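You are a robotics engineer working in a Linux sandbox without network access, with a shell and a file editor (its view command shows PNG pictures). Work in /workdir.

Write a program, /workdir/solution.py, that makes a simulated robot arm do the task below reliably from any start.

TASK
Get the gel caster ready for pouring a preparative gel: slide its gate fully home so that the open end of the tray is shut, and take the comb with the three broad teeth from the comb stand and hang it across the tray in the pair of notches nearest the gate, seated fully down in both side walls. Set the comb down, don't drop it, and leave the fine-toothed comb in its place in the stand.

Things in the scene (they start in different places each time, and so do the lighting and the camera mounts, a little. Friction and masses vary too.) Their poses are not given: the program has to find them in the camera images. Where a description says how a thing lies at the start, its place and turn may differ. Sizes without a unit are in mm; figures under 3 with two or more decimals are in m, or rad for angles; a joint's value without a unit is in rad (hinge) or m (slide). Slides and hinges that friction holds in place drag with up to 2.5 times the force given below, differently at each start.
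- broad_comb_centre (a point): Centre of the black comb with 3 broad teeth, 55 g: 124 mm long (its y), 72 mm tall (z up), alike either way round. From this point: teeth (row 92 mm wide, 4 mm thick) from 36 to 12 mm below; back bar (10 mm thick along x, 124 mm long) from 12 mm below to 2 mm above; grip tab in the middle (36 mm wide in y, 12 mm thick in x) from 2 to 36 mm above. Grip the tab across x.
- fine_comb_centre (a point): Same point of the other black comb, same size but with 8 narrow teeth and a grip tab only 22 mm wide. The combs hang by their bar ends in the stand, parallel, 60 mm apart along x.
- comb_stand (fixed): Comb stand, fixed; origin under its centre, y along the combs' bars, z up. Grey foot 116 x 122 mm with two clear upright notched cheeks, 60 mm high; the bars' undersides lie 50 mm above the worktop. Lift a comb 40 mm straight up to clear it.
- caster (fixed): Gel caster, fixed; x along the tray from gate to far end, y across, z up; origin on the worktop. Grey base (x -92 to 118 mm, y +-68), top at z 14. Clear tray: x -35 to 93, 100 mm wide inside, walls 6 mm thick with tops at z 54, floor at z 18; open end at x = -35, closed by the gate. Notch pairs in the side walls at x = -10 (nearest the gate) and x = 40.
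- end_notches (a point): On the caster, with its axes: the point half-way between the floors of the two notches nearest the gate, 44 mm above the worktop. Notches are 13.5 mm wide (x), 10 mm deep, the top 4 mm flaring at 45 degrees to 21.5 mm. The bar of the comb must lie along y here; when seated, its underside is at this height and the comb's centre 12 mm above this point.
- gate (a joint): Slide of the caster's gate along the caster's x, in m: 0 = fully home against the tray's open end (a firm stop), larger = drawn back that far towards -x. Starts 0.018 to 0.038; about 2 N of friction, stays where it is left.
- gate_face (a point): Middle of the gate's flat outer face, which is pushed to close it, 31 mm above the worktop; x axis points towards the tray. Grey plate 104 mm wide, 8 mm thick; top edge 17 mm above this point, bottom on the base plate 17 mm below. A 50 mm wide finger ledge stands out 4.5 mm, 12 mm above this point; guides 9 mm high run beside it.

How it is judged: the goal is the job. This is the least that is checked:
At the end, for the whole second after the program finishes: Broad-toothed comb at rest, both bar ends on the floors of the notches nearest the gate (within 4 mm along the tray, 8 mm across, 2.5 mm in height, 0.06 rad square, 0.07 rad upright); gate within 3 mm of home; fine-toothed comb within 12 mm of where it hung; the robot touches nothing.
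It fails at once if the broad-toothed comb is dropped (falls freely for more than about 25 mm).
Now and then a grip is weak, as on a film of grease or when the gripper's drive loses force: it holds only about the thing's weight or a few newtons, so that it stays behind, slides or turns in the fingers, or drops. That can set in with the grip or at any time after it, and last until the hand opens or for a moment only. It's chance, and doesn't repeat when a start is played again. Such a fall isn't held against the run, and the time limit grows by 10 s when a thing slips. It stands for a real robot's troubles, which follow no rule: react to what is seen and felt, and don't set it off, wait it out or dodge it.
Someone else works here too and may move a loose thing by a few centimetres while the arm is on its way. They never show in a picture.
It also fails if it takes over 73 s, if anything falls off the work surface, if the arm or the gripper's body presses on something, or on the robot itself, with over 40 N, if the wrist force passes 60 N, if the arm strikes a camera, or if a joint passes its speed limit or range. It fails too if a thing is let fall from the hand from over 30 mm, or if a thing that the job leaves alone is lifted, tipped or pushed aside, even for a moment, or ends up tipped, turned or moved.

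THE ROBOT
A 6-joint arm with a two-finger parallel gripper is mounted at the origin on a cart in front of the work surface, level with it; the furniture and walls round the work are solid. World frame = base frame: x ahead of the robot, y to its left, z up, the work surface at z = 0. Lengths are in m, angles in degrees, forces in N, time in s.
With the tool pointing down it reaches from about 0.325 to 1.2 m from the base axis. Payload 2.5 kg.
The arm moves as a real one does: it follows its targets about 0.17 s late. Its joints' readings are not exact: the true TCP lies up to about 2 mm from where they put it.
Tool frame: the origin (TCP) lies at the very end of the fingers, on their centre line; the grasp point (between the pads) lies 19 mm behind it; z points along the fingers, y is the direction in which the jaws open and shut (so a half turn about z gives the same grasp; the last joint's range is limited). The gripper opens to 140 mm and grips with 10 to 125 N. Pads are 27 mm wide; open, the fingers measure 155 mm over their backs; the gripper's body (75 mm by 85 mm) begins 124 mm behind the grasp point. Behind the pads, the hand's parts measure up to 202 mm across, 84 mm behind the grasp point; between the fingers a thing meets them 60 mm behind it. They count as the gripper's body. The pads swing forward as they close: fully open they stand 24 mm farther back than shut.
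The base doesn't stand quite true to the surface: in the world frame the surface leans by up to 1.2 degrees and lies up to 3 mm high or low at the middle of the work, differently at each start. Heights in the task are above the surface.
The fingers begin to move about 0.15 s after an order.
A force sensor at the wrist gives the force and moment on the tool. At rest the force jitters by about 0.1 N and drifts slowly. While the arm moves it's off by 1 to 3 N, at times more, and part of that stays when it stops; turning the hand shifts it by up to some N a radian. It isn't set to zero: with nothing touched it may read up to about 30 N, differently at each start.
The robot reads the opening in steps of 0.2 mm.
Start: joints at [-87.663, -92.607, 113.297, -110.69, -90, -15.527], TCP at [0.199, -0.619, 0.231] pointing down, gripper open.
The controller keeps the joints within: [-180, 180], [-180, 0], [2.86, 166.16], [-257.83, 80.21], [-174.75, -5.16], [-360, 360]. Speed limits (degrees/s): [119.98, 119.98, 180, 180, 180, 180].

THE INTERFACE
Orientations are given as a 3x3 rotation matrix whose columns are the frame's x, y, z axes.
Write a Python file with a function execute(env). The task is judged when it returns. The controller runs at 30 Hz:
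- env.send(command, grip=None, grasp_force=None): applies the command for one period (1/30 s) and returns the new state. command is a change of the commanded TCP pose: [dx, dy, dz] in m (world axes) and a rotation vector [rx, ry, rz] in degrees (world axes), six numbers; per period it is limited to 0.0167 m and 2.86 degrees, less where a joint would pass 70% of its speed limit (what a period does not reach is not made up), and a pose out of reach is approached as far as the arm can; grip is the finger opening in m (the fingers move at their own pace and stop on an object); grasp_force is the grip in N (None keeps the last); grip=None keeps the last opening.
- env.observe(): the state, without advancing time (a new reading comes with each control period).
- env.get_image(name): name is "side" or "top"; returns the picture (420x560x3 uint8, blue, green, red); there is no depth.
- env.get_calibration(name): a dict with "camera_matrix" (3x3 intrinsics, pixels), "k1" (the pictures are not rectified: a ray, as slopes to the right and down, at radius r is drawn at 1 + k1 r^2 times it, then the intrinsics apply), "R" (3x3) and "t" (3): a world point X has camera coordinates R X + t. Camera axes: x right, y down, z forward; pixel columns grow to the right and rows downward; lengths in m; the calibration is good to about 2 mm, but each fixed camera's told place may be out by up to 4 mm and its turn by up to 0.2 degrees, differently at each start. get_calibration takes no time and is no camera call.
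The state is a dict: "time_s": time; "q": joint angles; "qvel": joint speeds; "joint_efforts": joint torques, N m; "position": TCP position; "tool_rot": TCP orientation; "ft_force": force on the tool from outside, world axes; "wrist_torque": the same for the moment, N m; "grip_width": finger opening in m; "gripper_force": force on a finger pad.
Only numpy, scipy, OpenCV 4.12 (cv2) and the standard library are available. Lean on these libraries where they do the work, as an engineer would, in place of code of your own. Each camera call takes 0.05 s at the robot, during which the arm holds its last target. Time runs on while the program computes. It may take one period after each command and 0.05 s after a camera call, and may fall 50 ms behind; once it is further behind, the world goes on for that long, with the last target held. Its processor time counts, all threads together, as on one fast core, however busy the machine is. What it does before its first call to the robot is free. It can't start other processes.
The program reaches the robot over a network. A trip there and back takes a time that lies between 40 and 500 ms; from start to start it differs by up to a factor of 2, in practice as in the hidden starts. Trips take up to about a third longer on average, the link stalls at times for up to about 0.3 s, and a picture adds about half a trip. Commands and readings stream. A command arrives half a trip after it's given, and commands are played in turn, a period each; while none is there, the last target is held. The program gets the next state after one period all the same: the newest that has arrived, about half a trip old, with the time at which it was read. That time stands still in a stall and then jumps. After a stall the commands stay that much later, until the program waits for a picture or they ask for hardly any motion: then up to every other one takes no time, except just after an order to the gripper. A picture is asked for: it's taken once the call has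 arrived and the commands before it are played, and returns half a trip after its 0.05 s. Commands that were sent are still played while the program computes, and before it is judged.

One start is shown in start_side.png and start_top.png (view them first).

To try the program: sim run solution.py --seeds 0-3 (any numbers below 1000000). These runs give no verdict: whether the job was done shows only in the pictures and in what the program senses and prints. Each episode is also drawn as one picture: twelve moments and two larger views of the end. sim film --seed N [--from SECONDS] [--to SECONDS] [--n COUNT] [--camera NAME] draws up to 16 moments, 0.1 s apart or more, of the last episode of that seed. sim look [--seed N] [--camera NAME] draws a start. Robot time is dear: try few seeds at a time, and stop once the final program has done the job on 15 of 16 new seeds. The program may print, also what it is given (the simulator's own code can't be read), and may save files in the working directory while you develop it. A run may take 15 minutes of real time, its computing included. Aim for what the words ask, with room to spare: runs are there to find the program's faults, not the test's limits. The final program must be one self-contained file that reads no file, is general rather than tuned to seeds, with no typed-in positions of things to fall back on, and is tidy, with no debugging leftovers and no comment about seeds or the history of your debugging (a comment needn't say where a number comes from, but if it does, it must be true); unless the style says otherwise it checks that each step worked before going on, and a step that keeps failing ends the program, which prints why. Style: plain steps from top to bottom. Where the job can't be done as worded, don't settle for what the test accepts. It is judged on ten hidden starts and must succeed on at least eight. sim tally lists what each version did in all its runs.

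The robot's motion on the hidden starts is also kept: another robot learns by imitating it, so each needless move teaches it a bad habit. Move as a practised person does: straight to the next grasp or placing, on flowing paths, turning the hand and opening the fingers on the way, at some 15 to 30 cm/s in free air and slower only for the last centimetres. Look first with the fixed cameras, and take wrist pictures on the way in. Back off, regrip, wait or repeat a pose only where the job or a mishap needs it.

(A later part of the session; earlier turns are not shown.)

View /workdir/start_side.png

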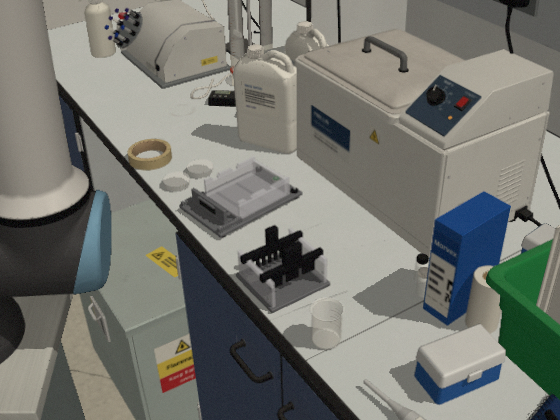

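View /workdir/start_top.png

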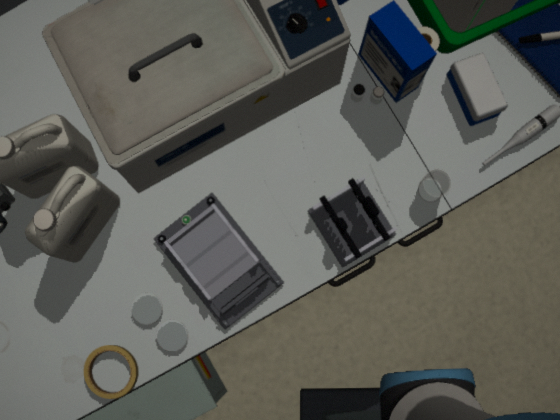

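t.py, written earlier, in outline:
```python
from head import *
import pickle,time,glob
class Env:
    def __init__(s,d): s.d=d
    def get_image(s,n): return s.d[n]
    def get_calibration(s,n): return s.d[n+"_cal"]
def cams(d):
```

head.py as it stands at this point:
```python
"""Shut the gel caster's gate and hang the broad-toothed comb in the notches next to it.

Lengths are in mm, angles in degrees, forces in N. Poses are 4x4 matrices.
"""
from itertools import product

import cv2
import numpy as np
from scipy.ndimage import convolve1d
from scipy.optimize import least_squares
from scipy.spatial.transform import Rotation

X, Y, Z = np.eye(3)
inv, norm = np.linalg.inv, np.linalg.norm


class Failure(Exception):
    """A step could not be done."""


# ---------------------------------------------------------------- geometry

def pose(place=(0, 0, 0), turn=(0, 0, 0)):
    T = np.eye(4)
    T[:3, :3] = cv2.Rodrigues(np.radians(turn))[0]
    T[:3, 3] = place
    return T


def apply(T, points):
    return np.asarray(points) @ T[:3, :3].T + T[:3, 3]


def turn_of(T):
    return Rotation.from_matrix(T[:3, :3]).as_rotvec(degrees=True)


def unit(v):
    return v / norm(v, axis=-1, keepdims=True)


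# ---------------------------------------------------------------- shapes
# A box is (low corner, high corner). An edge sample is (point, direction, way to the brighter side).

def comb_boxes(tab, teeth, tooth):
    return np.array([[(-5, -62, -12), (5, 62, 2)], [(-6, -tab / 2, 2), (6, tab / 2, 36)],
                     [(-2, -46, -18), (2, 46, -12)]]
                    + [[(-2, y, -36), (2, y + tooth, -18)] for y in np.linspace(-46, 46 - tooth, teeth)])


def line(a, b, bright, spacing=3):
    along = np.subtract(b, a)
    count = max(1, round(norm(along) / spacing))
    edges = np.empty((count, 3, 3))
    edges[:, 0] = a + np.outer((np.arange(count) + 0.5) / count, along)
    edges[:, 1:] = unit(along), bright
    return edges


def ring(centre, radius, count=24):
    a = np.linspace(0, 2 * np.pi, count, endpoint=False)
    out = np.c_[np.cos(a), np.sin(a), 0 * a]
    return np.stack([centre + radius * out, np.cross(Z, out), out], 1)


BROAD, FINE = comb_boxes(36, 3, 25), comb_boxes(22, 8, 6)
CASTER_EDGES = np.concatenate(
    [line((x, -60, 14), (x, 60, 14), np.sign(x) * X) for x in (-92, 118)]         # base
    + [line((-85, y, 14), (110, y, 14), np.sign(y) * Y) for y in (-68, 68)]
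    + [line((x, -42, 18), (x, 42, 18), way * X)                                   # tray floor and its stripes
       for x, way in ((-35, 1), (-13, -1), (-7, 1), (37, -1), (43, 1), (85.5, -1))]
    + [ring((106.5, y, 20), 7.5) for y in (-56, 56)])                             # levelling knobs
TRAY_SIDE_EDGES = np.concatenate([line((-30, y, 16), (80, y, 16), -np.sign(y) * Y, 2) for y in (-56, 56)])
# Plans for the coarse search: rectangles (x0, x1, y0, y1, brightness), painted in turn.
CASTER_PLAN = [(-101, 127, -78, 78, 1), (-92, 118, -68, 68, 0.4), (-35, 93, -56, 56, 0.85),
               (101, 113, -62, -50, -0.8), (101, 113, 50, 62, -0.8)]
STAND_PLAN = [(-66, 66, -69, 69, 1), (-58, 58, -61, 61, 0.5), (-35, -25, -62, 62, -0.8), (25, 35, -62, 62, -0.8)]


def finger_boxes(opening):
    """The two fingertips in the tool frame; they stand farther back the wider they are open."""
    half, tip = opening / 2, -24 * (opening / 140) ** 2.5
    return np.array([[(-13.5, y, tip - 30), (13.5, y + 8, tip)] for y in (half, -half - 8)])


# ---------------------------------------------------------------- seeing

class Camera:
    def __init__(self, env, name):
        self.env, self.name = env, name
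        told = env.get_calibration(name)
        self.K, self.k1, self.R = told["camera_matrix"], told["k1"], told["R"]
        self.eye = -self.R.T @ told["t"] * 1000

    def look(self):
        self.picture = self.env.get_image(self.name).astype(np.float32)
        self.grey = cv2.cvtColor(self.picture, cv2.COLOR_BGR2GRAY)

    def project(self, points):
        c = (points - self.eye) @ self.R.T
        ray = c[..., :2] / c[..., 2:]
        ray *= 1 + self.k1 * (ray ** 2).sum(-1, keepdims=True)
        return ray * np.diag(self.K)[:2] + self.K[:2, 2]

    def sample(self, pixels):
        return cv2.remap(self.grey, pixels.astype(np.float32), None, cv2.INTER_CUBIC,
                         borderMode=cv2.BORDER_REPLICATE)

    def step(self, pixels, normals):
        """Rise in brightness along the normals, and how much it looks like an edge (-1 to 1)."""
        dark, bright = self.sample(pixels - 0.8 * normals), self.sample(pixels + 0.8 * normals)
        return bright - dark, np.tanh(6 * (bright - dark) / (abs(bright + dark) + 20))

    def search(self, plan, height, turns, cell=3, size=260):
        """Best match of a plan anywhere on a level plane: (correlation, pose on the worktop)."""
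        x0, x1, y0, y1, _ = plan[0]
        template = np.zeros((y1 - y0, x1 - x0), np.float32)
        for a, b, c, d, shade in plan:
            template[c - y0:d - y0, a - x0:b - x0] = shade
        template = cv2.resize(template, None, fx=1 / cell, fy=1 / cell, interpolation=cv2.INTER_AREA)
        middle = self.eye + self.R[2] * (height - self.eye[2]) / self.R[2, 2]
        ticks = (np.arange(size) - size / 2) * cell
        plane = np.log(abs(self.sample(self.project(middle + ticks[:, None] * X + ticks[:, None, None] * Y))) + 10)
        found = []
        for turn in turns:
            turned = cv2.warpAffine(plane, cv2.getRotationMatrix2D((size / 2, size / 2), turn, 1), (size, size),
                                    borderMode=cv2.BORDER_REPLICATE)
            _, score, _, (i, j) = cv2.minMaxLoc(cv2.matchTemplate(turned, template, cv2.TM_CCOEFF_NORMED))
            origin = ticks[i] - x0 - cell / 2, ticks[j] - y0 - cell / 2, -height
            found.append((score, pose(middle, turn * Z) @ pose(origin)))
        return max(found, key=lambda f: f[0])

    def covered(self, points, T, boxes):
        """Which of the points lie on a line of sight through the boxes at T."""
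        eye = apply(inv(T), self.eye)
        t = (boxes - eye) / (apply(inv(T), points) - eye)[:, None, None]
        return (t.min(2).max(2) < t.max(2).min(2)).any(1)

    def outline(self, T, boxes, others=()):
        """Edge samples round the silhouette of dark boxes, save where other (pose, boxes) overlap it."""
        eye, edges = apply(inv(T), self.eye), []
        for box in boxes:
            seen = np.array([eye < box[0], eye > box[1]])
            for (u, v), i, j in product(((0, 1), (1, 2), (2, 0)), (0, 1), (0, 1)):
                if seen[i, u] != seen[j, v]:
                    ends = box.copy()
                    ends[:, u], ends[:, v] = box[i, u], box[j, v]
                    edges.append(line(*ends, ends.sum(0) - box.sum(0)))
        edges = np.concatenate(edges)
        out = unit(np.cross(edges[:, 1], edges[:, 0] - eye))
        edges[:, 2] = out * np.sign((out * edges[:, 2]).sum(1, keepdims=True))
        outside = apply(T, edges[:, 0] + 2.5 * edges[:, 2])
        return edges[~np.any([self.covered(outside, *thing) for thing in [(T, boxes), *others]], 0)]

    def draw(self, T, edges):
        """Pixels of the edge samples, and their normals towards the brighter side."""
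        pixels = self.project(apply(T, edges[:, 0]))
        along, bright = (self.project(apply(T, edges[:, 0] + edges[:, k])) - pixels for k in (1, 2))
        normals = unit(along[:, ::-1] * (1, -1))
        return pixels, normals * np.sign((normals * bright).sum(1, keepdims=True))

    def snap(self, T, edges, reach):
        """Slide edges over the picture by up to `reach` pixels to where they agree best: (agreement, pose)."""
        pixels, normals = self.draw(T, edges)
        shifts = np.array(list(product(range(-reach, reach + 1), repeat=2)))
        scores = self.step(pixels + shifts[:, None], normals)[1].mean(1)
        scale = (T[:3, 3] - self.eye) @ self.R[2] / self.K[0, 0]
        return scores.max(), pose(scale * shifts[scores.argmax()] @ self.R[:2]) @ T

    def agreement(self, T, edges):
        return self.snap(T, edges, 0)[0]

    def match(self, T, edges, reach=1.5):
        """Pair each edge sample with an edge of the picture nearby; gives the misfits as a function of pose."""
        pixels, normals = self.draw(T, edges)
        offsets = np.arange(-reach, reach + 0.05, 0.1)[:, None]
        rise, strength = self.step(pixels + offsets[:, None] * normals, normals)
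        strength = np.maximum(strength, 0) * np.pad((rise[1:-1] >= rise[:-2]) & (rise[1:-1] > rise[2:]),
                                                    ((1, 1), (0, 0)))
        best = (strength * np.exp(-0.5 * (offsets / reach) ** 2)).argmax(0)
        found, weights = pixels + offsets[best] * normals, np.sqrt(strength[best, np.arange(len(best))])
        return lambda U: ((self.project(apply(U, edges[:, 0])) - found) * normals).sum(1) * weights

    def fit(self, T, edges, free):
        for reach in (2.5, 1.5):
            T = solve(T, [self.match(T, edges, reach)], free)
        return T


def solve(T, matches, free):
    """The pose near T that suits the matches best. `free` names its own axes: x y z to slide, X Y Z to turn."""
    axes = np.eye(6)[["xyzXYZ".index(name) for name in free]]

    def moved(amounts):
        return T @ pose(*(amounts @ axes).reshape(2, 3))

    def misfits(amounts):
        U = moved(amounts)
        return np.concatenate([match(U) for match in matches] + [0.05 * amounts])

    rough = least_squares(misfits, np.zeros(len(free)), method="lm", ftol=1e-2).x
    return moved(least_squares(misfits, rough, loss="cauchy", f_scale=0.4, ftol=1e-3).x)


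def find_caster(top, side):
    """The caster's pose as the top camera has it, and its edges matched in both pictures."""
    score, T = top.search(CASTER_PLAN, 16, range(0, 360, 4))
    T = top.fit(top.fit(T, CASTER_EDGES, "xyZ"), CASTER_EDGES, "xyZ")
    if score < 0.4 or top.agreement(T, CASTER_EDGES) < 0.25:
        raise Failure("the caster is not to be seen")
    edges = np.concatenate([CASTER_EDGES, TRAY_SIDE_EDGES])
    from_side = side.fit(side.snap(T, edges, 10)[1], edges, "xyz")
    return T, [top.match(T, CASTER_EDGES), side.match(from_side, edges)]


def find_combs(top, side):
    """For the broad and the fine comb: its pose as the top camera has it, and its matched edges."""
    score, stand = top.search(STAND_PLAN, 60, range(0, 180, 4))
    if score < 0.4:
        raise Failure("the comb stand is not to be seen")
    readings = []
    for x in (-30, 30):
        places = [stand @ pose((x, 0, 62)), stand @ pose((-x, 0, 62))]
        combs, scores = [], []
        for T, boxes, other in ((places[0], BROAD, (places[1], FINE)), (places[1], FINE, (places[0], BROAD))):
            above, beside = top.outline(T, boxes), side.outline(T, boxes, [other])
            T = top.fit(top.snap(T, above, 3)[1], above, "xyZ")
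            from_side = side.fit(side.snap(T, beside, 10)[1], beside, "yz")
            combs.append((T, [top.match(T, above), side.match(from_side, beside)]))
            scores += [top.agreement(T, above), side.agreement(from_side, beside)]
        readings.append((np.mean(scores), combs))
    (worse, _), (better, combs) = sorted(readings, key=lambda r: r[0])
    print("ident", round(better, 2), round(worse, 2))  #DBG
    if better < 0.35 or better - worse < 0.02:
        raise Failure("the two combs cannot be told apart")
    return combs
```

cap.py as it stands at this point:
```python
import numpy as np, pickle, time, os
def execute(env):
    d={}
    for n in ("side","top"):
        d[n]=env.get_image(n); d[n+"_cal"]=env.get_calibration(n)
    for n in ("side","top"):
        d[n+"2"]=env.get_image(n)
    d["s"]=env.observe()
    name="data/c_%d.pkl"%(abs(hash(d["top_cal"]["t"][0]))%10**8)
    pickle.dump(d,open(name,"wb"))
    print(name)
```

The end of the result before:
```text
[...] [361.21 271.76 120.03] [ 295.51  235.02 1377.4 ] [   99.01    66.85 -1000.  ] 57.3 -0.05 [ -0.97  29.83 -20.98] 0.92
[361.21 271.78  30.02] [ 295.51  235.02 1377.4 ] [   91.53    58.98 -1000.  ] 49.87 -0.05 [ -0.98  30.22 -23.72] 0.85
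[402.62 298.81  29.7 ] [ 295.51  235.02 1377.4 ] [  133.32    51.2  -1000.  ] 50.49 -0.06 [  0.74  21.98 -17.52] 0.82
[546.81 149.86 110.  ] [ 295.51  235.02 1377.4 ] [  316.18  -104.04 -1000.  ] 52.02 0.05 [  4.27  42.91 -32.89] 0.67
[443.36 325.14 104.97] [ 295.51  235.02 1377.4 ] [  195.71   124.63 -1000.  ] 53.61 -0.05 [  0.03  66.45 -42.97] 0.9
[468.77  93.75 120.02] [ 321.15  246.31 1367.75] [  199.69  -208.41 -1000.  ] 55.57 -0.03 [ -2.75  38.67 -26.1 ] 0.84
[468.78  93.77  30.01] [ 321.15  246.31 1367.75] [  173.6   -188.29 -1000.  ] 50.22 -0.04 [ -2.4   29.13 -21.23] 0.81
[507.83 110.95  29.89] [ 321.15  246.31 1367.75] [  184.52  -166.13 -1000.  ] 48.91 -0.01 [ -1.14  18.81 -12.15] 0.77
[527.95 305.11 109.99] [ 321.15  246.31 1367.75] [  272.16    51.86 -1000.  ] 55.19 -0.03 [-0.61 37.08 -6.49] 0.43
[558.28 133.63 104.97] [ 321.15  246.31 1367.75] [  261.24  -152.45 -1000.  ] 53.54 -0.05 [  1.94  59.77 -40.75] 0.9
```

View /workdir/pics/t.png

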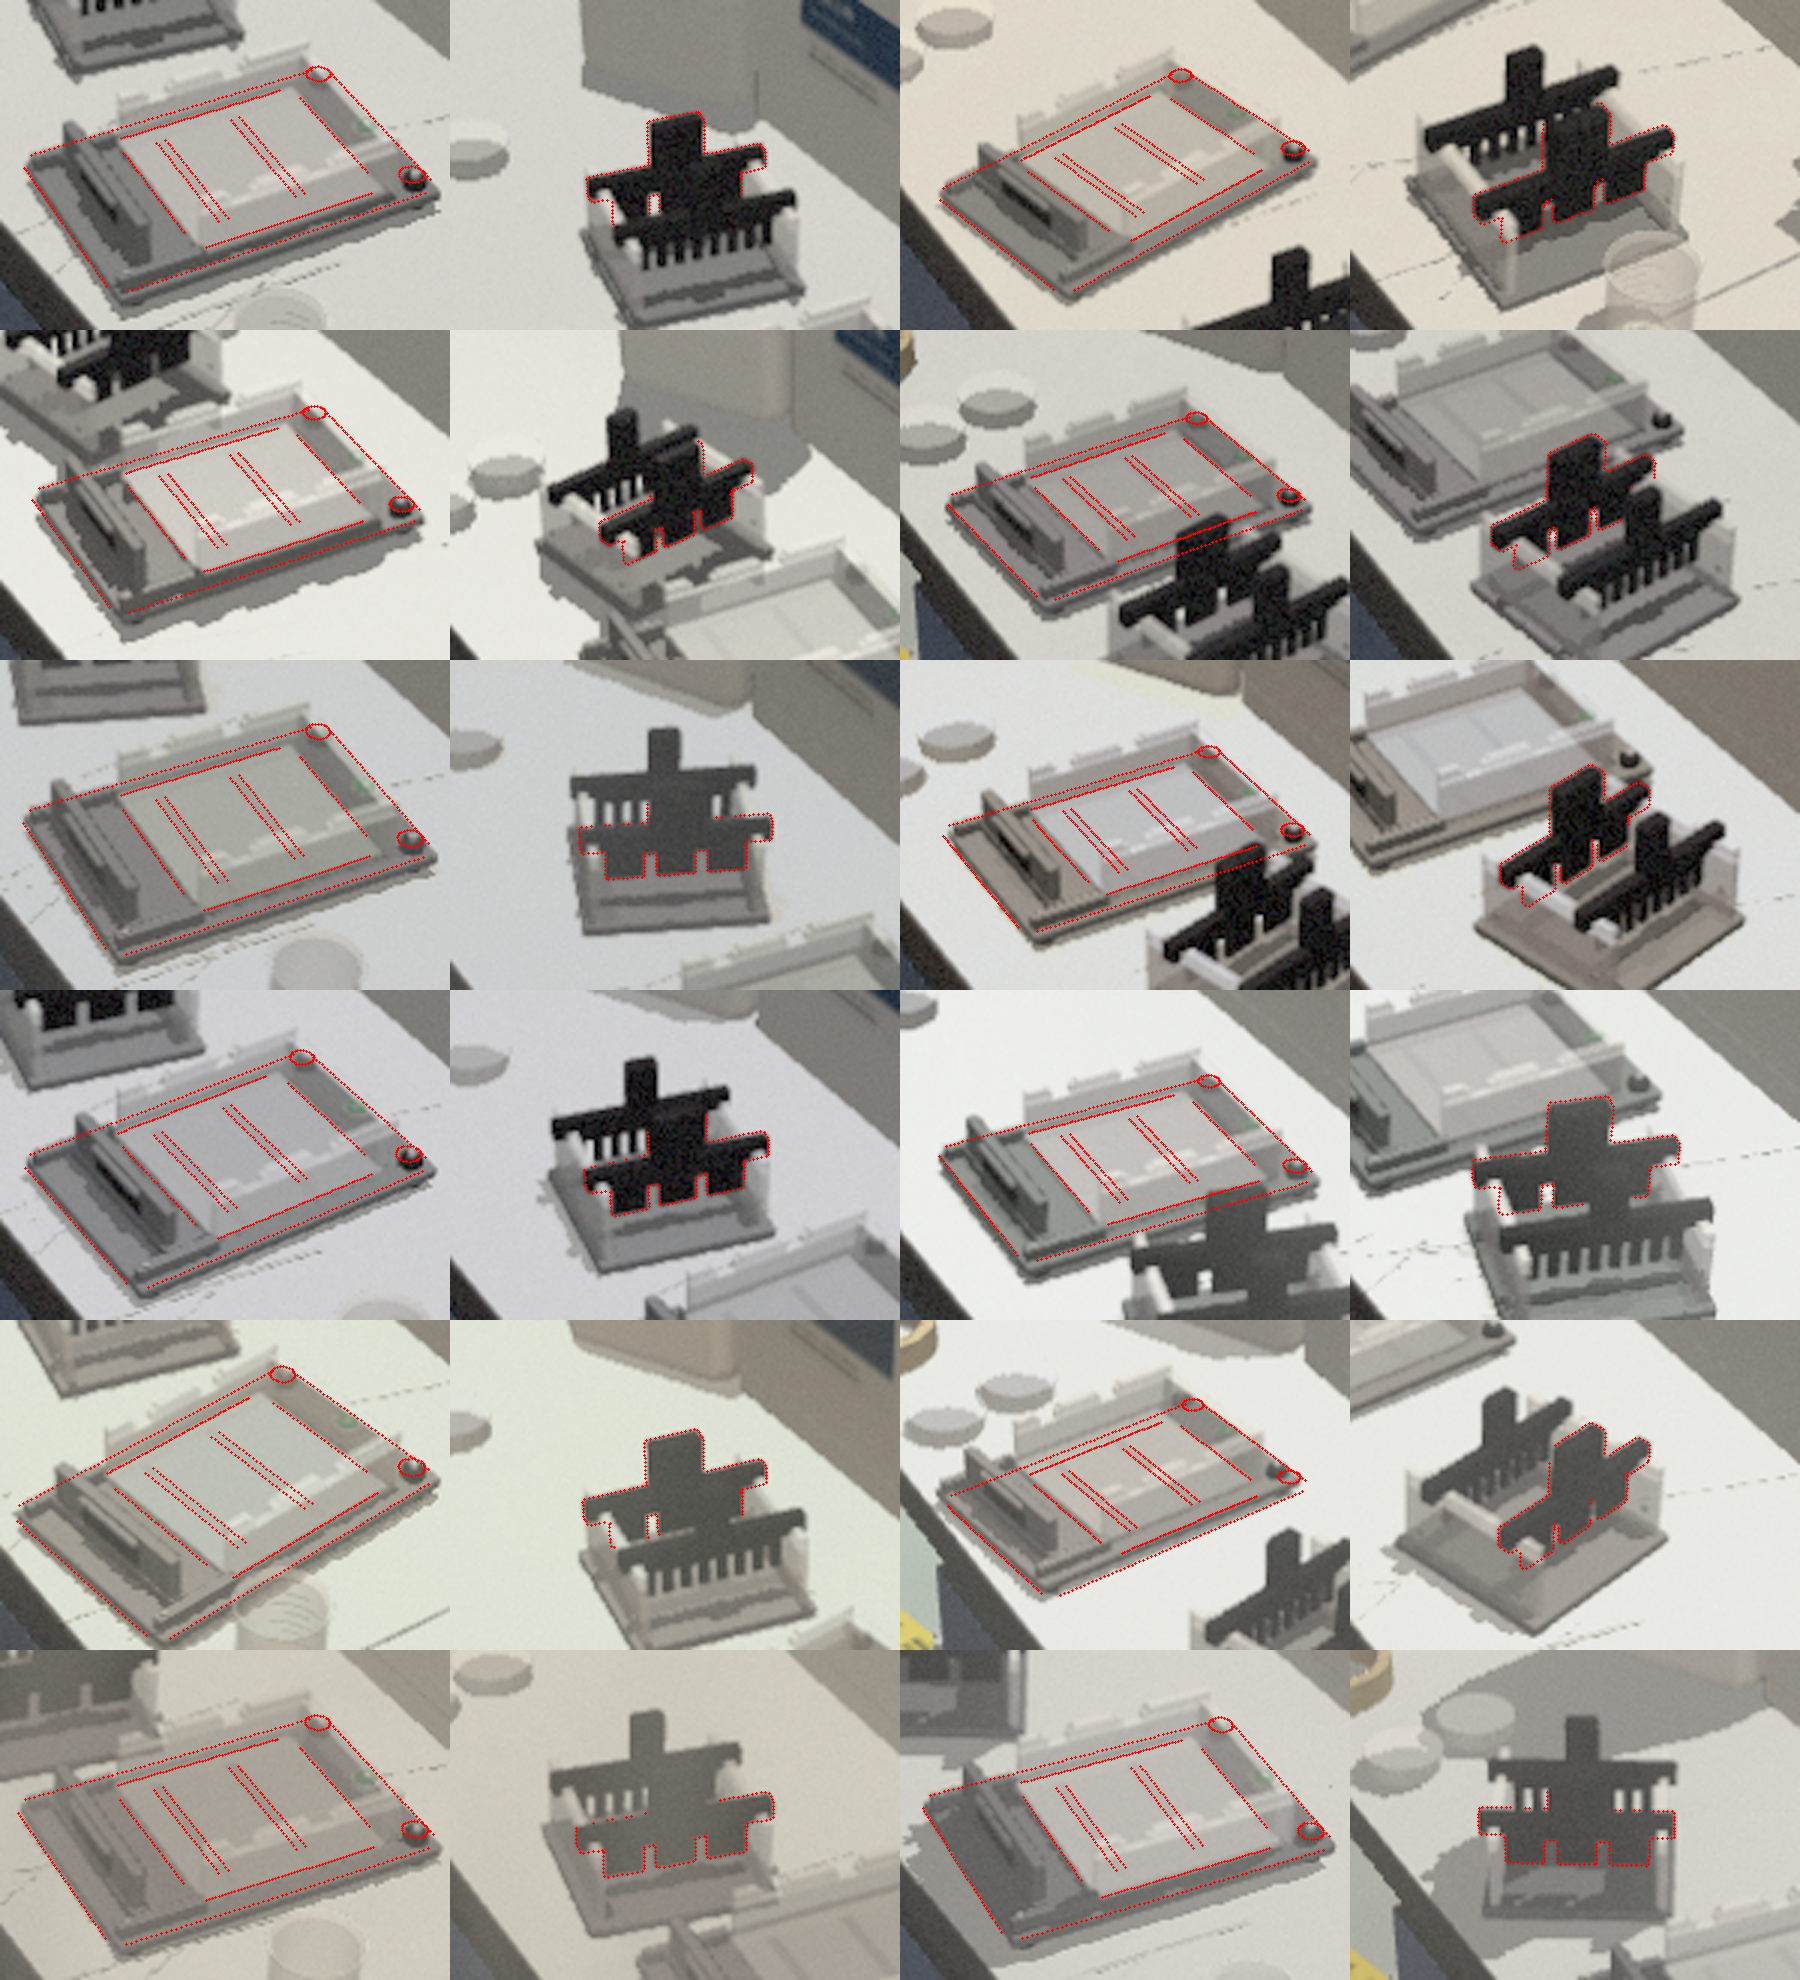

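```bash
cd /workdir; cat > t2.py <<'E'
from t import *
import head
def cap(top,T):
    b,g,r=top.picture.transpose(2,0,1)
    m=((b-r)>0.22*(b+r)+4).astype(np.uint8); m=cv2.morphologyEx(m,cv2.MORPH_OPEN,np.ones((5,5)))
    n,l,st,c=cv2.connectedComponentsWithStats(m); u=top.project(apply(T,(0,0,-425))); k=l[int(u[1]),int(u[0])]
    blue=b-r; lev=np.median(blue[l==k]); m2=(blue>lev/2).astype(np.uint8); n,l2,st2,c2=cv2.connectedComponentsWithStats(m2);k2=l2[int(u[1]),int(u[0])]
    return c[k],np.sqrt(st[k,4]/np.pi),c2[k2],np.sqrt(st2[k2,4]/np.pi),top.picture[int(u[1]),int(u[0])]
ims=[]
for f in sorted(glob.glob("data/ex_*")):
    D=pickle.load(open(f,"rb")); M=[]
    for s,a,b in D["shots"]:
        top,side=cams(dict(top=a,side=b,top_cal=D["cal"]["top"],side_cal=D["cal"]["side"]))
        T=np.eye(4);T[:3,:3]=s["tool_rot"];T[:3,3]=s["position"]*1e3
        c=cap(top,T); M.append((T,c,s["q"][0])); print(c)
        E2=side.outline(T,finger_boxes(s["grip_width"]*1e3)); E2=E2[E2[:,0,2]>-28]; W=side.snap(T,E2,7)[1]; ims.append(show(side,[(W,E2)],T[:3,3]+20*Z,(40,50),9))
    for k in(0,2):
      r=least_squares(lambda x:np.concatenate([top.project(apply(T,(0,0,-x[2]))+[x[0],x[1],0])-c[k] for T,c,_ in M]),[0,0,425.]); print(r.x,r.fun,[round(c[k+1]*((apply(T,(0,0,-r.x[2]))-top.eye)@top.R[2])/776,1) for T,c,_ in M])
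cv2.imwrite("pics/t.png",np.vstack([np.hstack(ims[:5]),np.hstack(ims[5:])]))
E
python3 t2.py
```

View /workdir/pics/t.png

```text
(array([253.63, 279.84]), np.float64(40.60205537341493), array([253.27, 279.73]), np.float64(40.318836649147244), array([126., 103.,  68.], dtype=float32))
(array([256.75, 285.04]), np.float64(36.85846706297507), array([256.38, 284.96]), np.float64(36.511392788247825), array([124., 102.,  69.], dtype=float32))
(array([234.27, 251.65]), np.float64(36.33223221884639), array([233.82, 251.43]), np.float64(36.12575996921783), array([130., 106.,  70.], dtype=float32))
(array([355.98, 117.89]), np.float64(37.56841805744458), array([356.3 , 117.47]), np.float64(37.29630280099041), array([130., 105.,  66.], dtype=float32))
(array([206.7 , 209.41]), np.float64(38.736453160690765), array([206.2 , 209.15]), np.float64(38.51394643004615), array([134., 109.,  70.], dtype=float32))
[ -2.56  -1.43 398.49] [-0.4  -0.34 -0.47 -0.19 -0.31 -0.23  1.19  0.9  -0.03 -0.14] [np.float64(44.9), np.float64(45.0), np.float64(44.7), np.float64(43.4), np.float64(44.3)]
[ -2.74  -1.21 401.68] [-0.35 -0.27 -0.37 -0.13 -0.22 -0.15  0.93  0.72 -0.   -0.17] [np.float64(44.4), np.float64(44.4), np.float64(44.3), np.float64(43.0), np.float64(43.9)]
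(array([417.93, 200.56]), np.float64(39.48521017454772), array([418.03, 200.33]), np.float64(39.51341533873645), array([126., 106.,  66.], dtype=float32))
(array([405.54, 213.02]), np.float64(35.99334989644654), array([405.6 , 212.76]), np.float64(35.94467732530098), array([126., 105.,  67.], dtype=float32))
(array([391.03, 181.65]), np.float64(35.46325366223687), array([391.07, 181.31]), np.float64(35.539465786323824), array([127., 107.,  69.], dtype=float32))
(array([231.17, 150.27]), np.float64(38.65830978758509), array([230.67, 149.89]), np.float64(38.414640859287665), array([135., 113.,  73.], dtype=float32))
(array([379.54, 126.15]), np.float64(37.74171088692805), array([379.58, 125.79]), np.float64(37.72062023935376), array([130., 108.,  71.], dtype=float32))
[  1.07   2.01 395.56] [ 0.02 -0.21  0.09 -0.21  0.07  0.05 -0.17  0.04  0.01  0.32] [np.float64(43.9), np.float64(44.2), np.float64(43.8), np.float64(44.1), np.float64(43.4)]
[  0.89   2.34 398.18] [ 0.03 -0.22  0.1  -0.14  0.05  0.12 -0.12  0.02 -0.04  0.23] [np.float64(43.8), np.float64(44.0), np.float64(43.8), np.float64(43.7), np.float64(43.3)]
```

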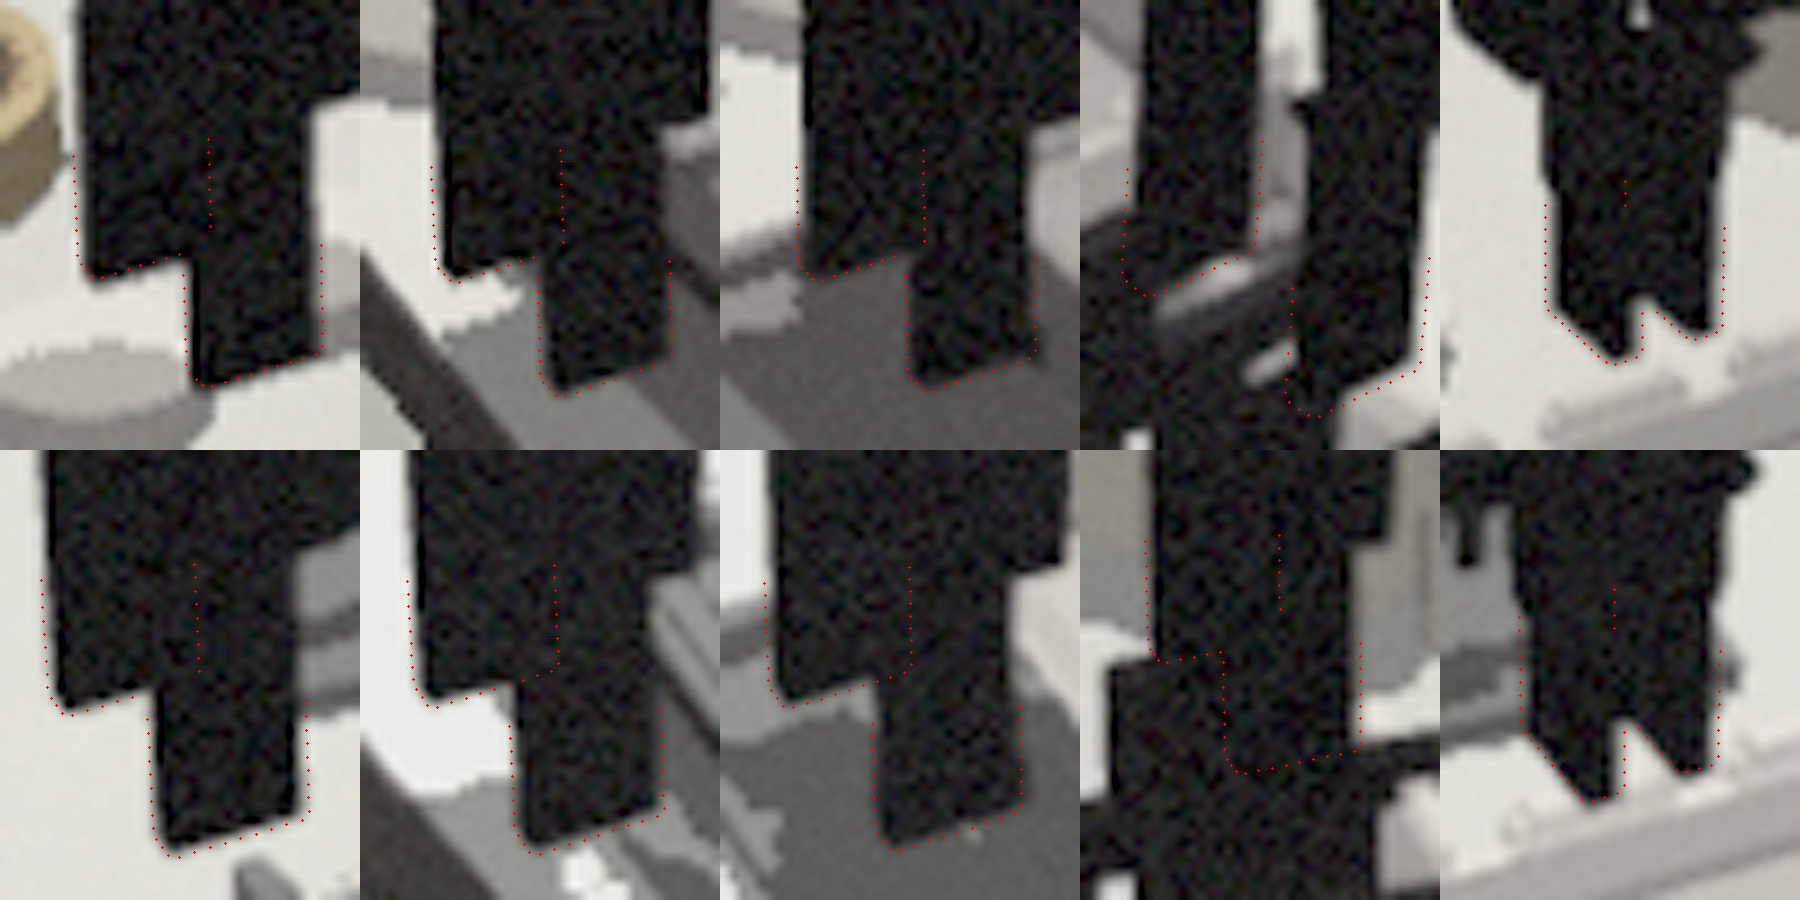

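```bash
cd /workdir; python3 - <<'E'
s=open("head.py").read()
a=s.index("CASTER_EDGES = "); b=s.index("# Plans for")
s=s[:a]+'''BASE_EDGES = np.concatenate([line((x, -60, 14), (x, 60, 14), np.sign(x) * X) for x in (-92, 118)]
                            + [line((-85, y, 14), (110, y, 14), np.sign(y) * Y) for y in (-68, 68)])
KNOB_EDGES = np.concatenate([ring((106.5, y, 20), 7.5) for y in (-56, 56)])
FLOOR_CROSS_EDGES = np.concatenate([line((x, -42, 18), (x, 42, 18), way * X)  # its two ends and two stripes
                                    for x, way in ((-35, 1), (-13, -1), (-7, 1), (37, -1), (43, 1), (85.5, -1))])
FLOOR_LONG_EDGES = np.concatenate([line((-30, y, 16), (80, y, 16), -np.sign(y) * Y, 2) for y in (-56, 56)])
WRIST_CAP, WRIST_CAP_RADIUS = (0, 0, -398), 44  # the round blue cap on the tool's axis
'''+s[b:]
s=s.replace("[(-13.5, y, tip - 30), (13.5, y + 8, tip)] for y in (half, -half - 8)","[(-13, y, tip - 70), (13, y + 5, tip)] for y in (half, -half - 5)")
a=s.index("    T = top.fit(top.fit(T, CAS"); b=s.index("def find_combs")
s=s[:a]+'''    above = np.concatenate([BASE_EDGES, KNOB_EDGES, FLOOR_CROSS_EDGES])
    T = top.fit(top.fit(T, above, "xyZ"), above, "xyZ")
    if score < 0.4 or top.agreement(T, above) < 0.3:
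        raise Failure("the caster is not to be seen")
    far = BASE_EDGES[:, 2] @ apply(inv(T), side.eye) < 0
    beside = np.concatenate([BASE_EDGES[far], KNOB_EDGES, FLOOR_CROSS_EDGES, FLOOR_LONG_EDGES])
    from_side = side.fit(side.snap(T, beside, 10)[1], beside, "xz")
    return T, [top.match(T, above), side.match(from_side, beside)]


'''+s[b:]
open("head.py","w").write(s)
E
cat > tail.py <<'E'

def register_cameras(arm, top, side):
    """Shift each camera's told place so that it sees the hand where the arm says it is."""
    top.look()
    side.look()
    tool = arm.tool

    cap = apply(tool, WRIST_CAP)
    pixel, scale = top.project(cap), (cap - top.eye) @ top.R[2] / top.K[0, 0]
    u, v = pixel.astype(int)
    blue = top.picture[..., 0] - top.picture[..., 2]
    mask = blue > np.median(blue[v - 20:v + 20, u - 20:u + 20]) / 2
    _, labels, stats, centres = cv2.connectedComponentsWithStats(mask.astype(np.uint8))
    radius = scale * np.sqrt(stats[labels[v, u], cv2.CC_STAT_AREA] / np.pi)
    if abs(radius - WRIST_CAP_RADIUS) < 3:
        top.eye -= scale * (centres[labels[v, u]] - pixel) @ top.R[:2]
    else:
        print("The top camera cannot make out the wrist; keeping its told place.")

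    edges = side.outline(tool, finger_boxes(arm.opening))
    edges = edges[edges[:, 0, 2] > -25]
    score, seen = side.snap(tool, edges, 7)
    if score > 0.4:
        side.eye -= (side.fit(seen, edges, "xz") - tool)[:3, 3]
    else:
        print("The side camera cannot make out the fingers; keeping its told place.")
    print("reg", radius.round(1), (scale * (centres[labels[v, u]] - pixel)).round(1), round(score, 2), (seen - tool)[:3, 3].round(1))  #DBG


def see_comb(arm, side, expected, rolls=(0,), reach=3, others=()):
    """Look from the side for the broad comb in the plane where it is expected: (agreement, pose)."""
    others = [(arm.tool, finger_boxes(arm.opening)), *others]
    tries = [expected @ pose(turn=roll * X) for roll in rolls]
    _, T = max((side.snap(T, side.outline(T, BROAD, others), reach) for T in tries), key=lambda f: f[0])
    edges = side.outline(T, BROAD, others)
    T = side.fit(solve(expected, [side.match(T, edges)], "yzX"), edges, "yzX")
    print("see", round(side.agreement(T, edges), 2), (inv(expected) @ T)[:3, 3].round(1), turn_of(inv(expected) @ T).round(1))  #DBG
    return side.agreement(T, edges), T


# ---------------------------------------------------------------- moving

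RATE = 30
FAST, NEAR, TURN_RATE = 270, 60, 75  # mm/s, mm/s, degrees/s
OPEN, GRIP_FORCE = 40, 20
GRASP = pose(5 * Z, 180 * unit(X + Y))  # the tool in the comb's frame: pointing down, jaws across the tab
GATE_HOME = -35 - 8 - 4.5 - 13.5  # the tool's x on the caster: tray end, gate, ledge, half a pad


class Arm:
    def __init__(self, env):
        self.env = env
        self.target, self.grip = self.tool, OPEN

    @property
    def tool(self):
        state = self.env.observe()
        T = pose(state["position"] * 1000)
        T[:3, :3] = state["tool_rot"]
        return T

    @property
    def force(self):
        return self.env.observe()["ft_force"]

    @property
    def opening(self):
        return self.env.observe()["grip_width"] * 1000

    def send(self, T):
        command = np.r_[(T - self.target)[:3, 3] / 1000, turn_of(T @ inv(self.target))]
        self.env.send(command, self.grip / 1000, GRIP_FORCE)
        self.target = T

    def hold(self, until, seconds):
        for _ in range(round(seconds * RATE)):
            if until():
                return True
            self.send(self.target)
        return False

    def settle(self):
        self.hold(lambda: norm((self.tool - self.target)[:3, 3]) < 1.5, 1)

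    def halt(self):
        """Take back the lead that the target has over the hand."""
        lead = (self.target - self.tool)[:3, 3]
        self.send(pose(-lead / max(1, norm(lead) / 10)) @ self.target)

    def move(self, *legs, limit=15, abort=lambda: False):
        """Flow through (pose, speed) legs with rounded corners. False if a touch or `abort` cut it short."""
        start, unloaded = self.target, self.force
        knots = np.array([np.r_[T[:3, 3], turn_of(T @ inv(start))] for T, _ in [(start, 0), *legs]])
        times = np.cumsum([0] + [max(norm(step[:3]) / speed, norm(step[3:]) / TURN_RATE, 1e-3)
                                 for step, (_, speed) in zip(np.diff(knots, axis=0), legs)])
        window = np.hanning(13)
        ticks = np.arange(-4, times[-1] * RATE + 6) / RATE
        path = np.stack([np.interp(ticks, times, values) for values in knots.T], 1)
        for point in convolve1d(path, window / window.sum(), axis=0, mode="nearest"):
            T = pose(turn=point[3:]) @ start
            T[:3, 3] = point[:3]
            self.send(T)
            if norm(self.force - unloaded) > limit:
                self.halt()
                return False
            if abort():
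                return False
        return True

    def creep(self, direction, distance, unloaded, push):
        """Advance until something resists with `push`. The target's lead is kept short, which bounds the force."""
        end = self.target[:3, 3] @ direction + distance
        for _ in range(round(distance * RATE)):
            if (unloaded - self.force) @ direction > push:
                self.halt()
                return True
            reached, aimed = self.tool[:3, 3] @ direction, self.target[:3, 3] @ direction
            if reached > end:
                break
            self.send(pose(direction * np.clip(reached + 1.2 - aimed, 0, 5 / RATE)) @ self.target)
        return False

    def handiest(self, T, grasp):
        """T or T turned half round, whichever takes less turning of a hand at T @ grasp."""
        return min(T, T @ pose(turn=180 * Z), key=lambda U: norm(turn_of(U @ grasp @ inv(self.target))))


def raised(T, height):
    return pose(height * Z) @ T


def between(A, B, share):
    T = pose(turn=share * turn_of(B @ inv(A))) @ A
    T[:3, 3] = (A + share * (B - A))[:3, 3]
    return T


# ---------------------------------------------------------------- the steps

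def reach_gate(arm, caster):
    """Bring the fingertips down behind the gate, their edges towards it, swinging wide of the arm's base."""
    behind = arm.handiest(caster @ pose((-110, 0, 26), 90 * Z), GRASP) @ GRASP
    legs = []
    for share in np.linspace(0.12, 0.96, 8):
        T = between(arm.target, raised(behind, 90), share)
        T[:2, 3] *= max(1, 400 / norm(T[:2, 3]))
        legs.append((T, FAST))
    if not arm.move(*legs, (raised(behind, 40), FAST), (behind, 150)):
        raise Failure("the hand touched something on its way to the gate")
    arm.settle()


def shut_gate(arm, caster):
    """Push the gate to its stop. Returns how far the stop lies from where the cameras put it."""
    along, unloaded = caster[:3, 0], arm.force

    def to_go():
        return GATE_HOME - (inv(caster) @ arm.tool)[0, 3]

    arm.move((pose((to_go() - 3.5) * along) @ arm.target, NEAR), limit=12)
    for push in (9, 14):
        stopped = arm.creep(along, to_go() + 5, unloaded, push)
        print("gate", stopped, to_go())  #DBG
        if stopped and to_go() < (3 if push == 9 else 7):
            return -to_go() * along
    raise Failure("the gate did not come to its stop")


def pick(arm, side, comb, fine, way_out):
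    comb = arm.handiest(comb, GRASP)
    grasp = comb @ GRASP
    arm.grip = OPEN
    arm.move(*way_out, (raised(grasp, 62), FAST), (raised(grasp, 42), 150))
    side.look()
    see_comb(arm, side, comb, others=[(fine, FINE)])
    arm.move((grasp, 120))
    arm.settle()
    arm.grip = 0
    arm.hold(lambda: arm.opening < 14 and arm.env.observe()["gripper_force"] > GRIP_FORCE / 2, 1.5)
    return inv(comb) @ arm.tool


def execute(env):
    arm, top, side = Arm(env), Camera(env, "top"), Camera(env, "side")
    top.look()
    side.look()
    sightings = [find_caster(top, side), *find_combs(top, side)]
    reach_gate(arm, sightings[0][0])
    register_cameras(arm, top, side)
    caster, comb, fine = (solve(*s, "xyzZ") for s in sightings)
    print("z", caster[2, 3], comb[2, 3] - 62, fine[2, 3] - 62)
    error = pose(shut_gate(arm, caster))
    caster = error @ caster
    back = pose(-8 * caster[:3, 0]) @ arm.target
    arm.move((back, NEAR), limit=50)
    grasp = pick(arm, side, comb, fine, [(raised(back, 95), FAST)])
    seat = arm.handiest(caster @ pose((-10, 0, 56)), grasp)
    ok = arm.move((raised(arm.target, 15), 100), (raised(arm.target, 95), FAST), (raised(seat @ grasp, 100), FAST), (raised(seat @ grasp, 50), 150), abort=lambda: arm.opening < 8)
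    print("carry", ok, arm.opening)
    arm.settle()
    side.look()
    see_comb(arm, side, arm.tool @ inv(grasp), others=[(fine, FINE)])
    unloaded = arm.force
    print(arm.move((raised(seat @ grasp, 4), NEAR), limit=6))
    print(arm.creep(-Z, 9, unloaded, 6), (inv(seat) @ arm.tool @ inv(grasp))[:3, 3], arm.force - unloaded)
    arm.grip = OPEN
    arm.hold(lambda: arm.opening > 24, 1.5)
    arm.move((raised(arm.target, 70), 200))
    side.look()
    see_comb(arm, side, seat, others=[(fine, FINE)])
E
cat > wrap.py <<'E'

_execute=execute
def execute(env):
    import pickle
    class P:
        def __init__(s): s.D=dict(log=[],img=[],cal={n:env.get_calibration(n) for n in("top","side")}); s.observe=env.observe; s.get_calibration=env.get_calibration
        def send(s,*a):
            r=env.send(*a); s.D["log"].append((a,r)); return r
        def get_image(s,n):
            r=env.get_image(n); s.D["img"].append((n,r,env.observe())); return r
    p=P(); name="data/c_%d.pkl"%(abs(hash(p.D["cal"]["top"]["t"][0]))%10**8); print(name)
    try: _execute(p)
    finally: pickle.dump(p.D,open(name,"wb"))
E
cat > go.sh <<'E'
cat head.py tail.py wrap.py > dev.py; sim run dev.py --seeds $1 > out.txt; grep -v "data/c_" out.txt | sed 's/(forces smoothed.*limit)//'
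awk '/^seed/{s=$2; sub(":","",s)} /data\/c_/{print "mv",$1,"data/r" s ".pkl"}' out.txt | sh
E
sh go.sh 0-2
```

```text
seed 0: ran (17.49 s, 0.38 s of it while the program computed)
  peaks : {'wrist_N': 18.67, 'joint_speed': 0.38}
  printed:
    ident 0.89 0.63
    reg 44.0 [-2.3 -0.8] 0.99 [-1.7  1.   1.4]
    z 1.6790024516596578 4.151487661490094 5.540991371158299
    gate True 0.7019262710828116
    see 0.84 [0.  0.9 0.2] [-0.  0. -0.]
    carry False 11.221
    see 0.93 [ 0.   0.2 -1.4] [-0.4  0.  -0. ]
    False
    True [ 5.70250519 19.57021406 21.28355256] [-0.33902665 -0.46564248 12.46927362]
    see 0.38 [ 0.  -3.3  9.6] [ 0.2 -0.  -0. ]
seed 1: ran (18.32 s, 0.39 s of it while the program computed)
  peaks : {'wrist_N': 13.67, 'joint_speed': 0.55}
  printed:
    ident 0.88 0.6
    reg 44.6 [-4.2  4.9] 0.99 [ 1.9 -0.  -0. ]
    z -2.4975337437734026 -2.9287149538504735 -3.5458758543769875
    gate True 1.944479442683928
    see 0.82 [-0.   0.2 -0.3] [ 1.3 -0.  -0. ]
    carry True 11.221
    see 0.8 [ 0.  -1.1  0.2] [ 2.1  0.  -0. ]
    True
    True [ 0.23830203 -0.13774532  1.52579472] [-2.43717749 -0.22679927  9.11048306]
    see 0.84 [0.  0.5 1.5] [ 0.3 -0.   0. ]
seed 2: ran (17.72 s, 0.35 s of it while the program computed)
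  peaks : {'wrist_N': 20.14, 'joint_speed': 0.49}
  printed:
    ident 0.81 0.65
    reg 44.0 [-3.  -0.7] 0.99 [0.1 2.  3. ]
    z 0.5489160000678628 4.102215018460015 3.1058479066419977
    gate True 1.9068656346136095
    see 0.82 [0.  0.5 0. ] [-1.3 -0.   0. ]
    carry True 11.221
    see 0.96 [ 0.  -8.  -5.2] [-0.4  0.  -0. ]
    True
    True [-0.35073137  0.13496609  1.82298575] [-2.76655907 -0.6722981  10.51742962]
    see 0.8 [ 0.  -2.3 -2.5] [-1. -0. -0.]
seed 0 drawn, picture: /workdir/pics/film_19_0.png
seed 1 drawn, picture: /workdir/pics/film_19_1.png
seed 2 drawn, picture: /workdir/pics/film_19_2.png
3 run
```

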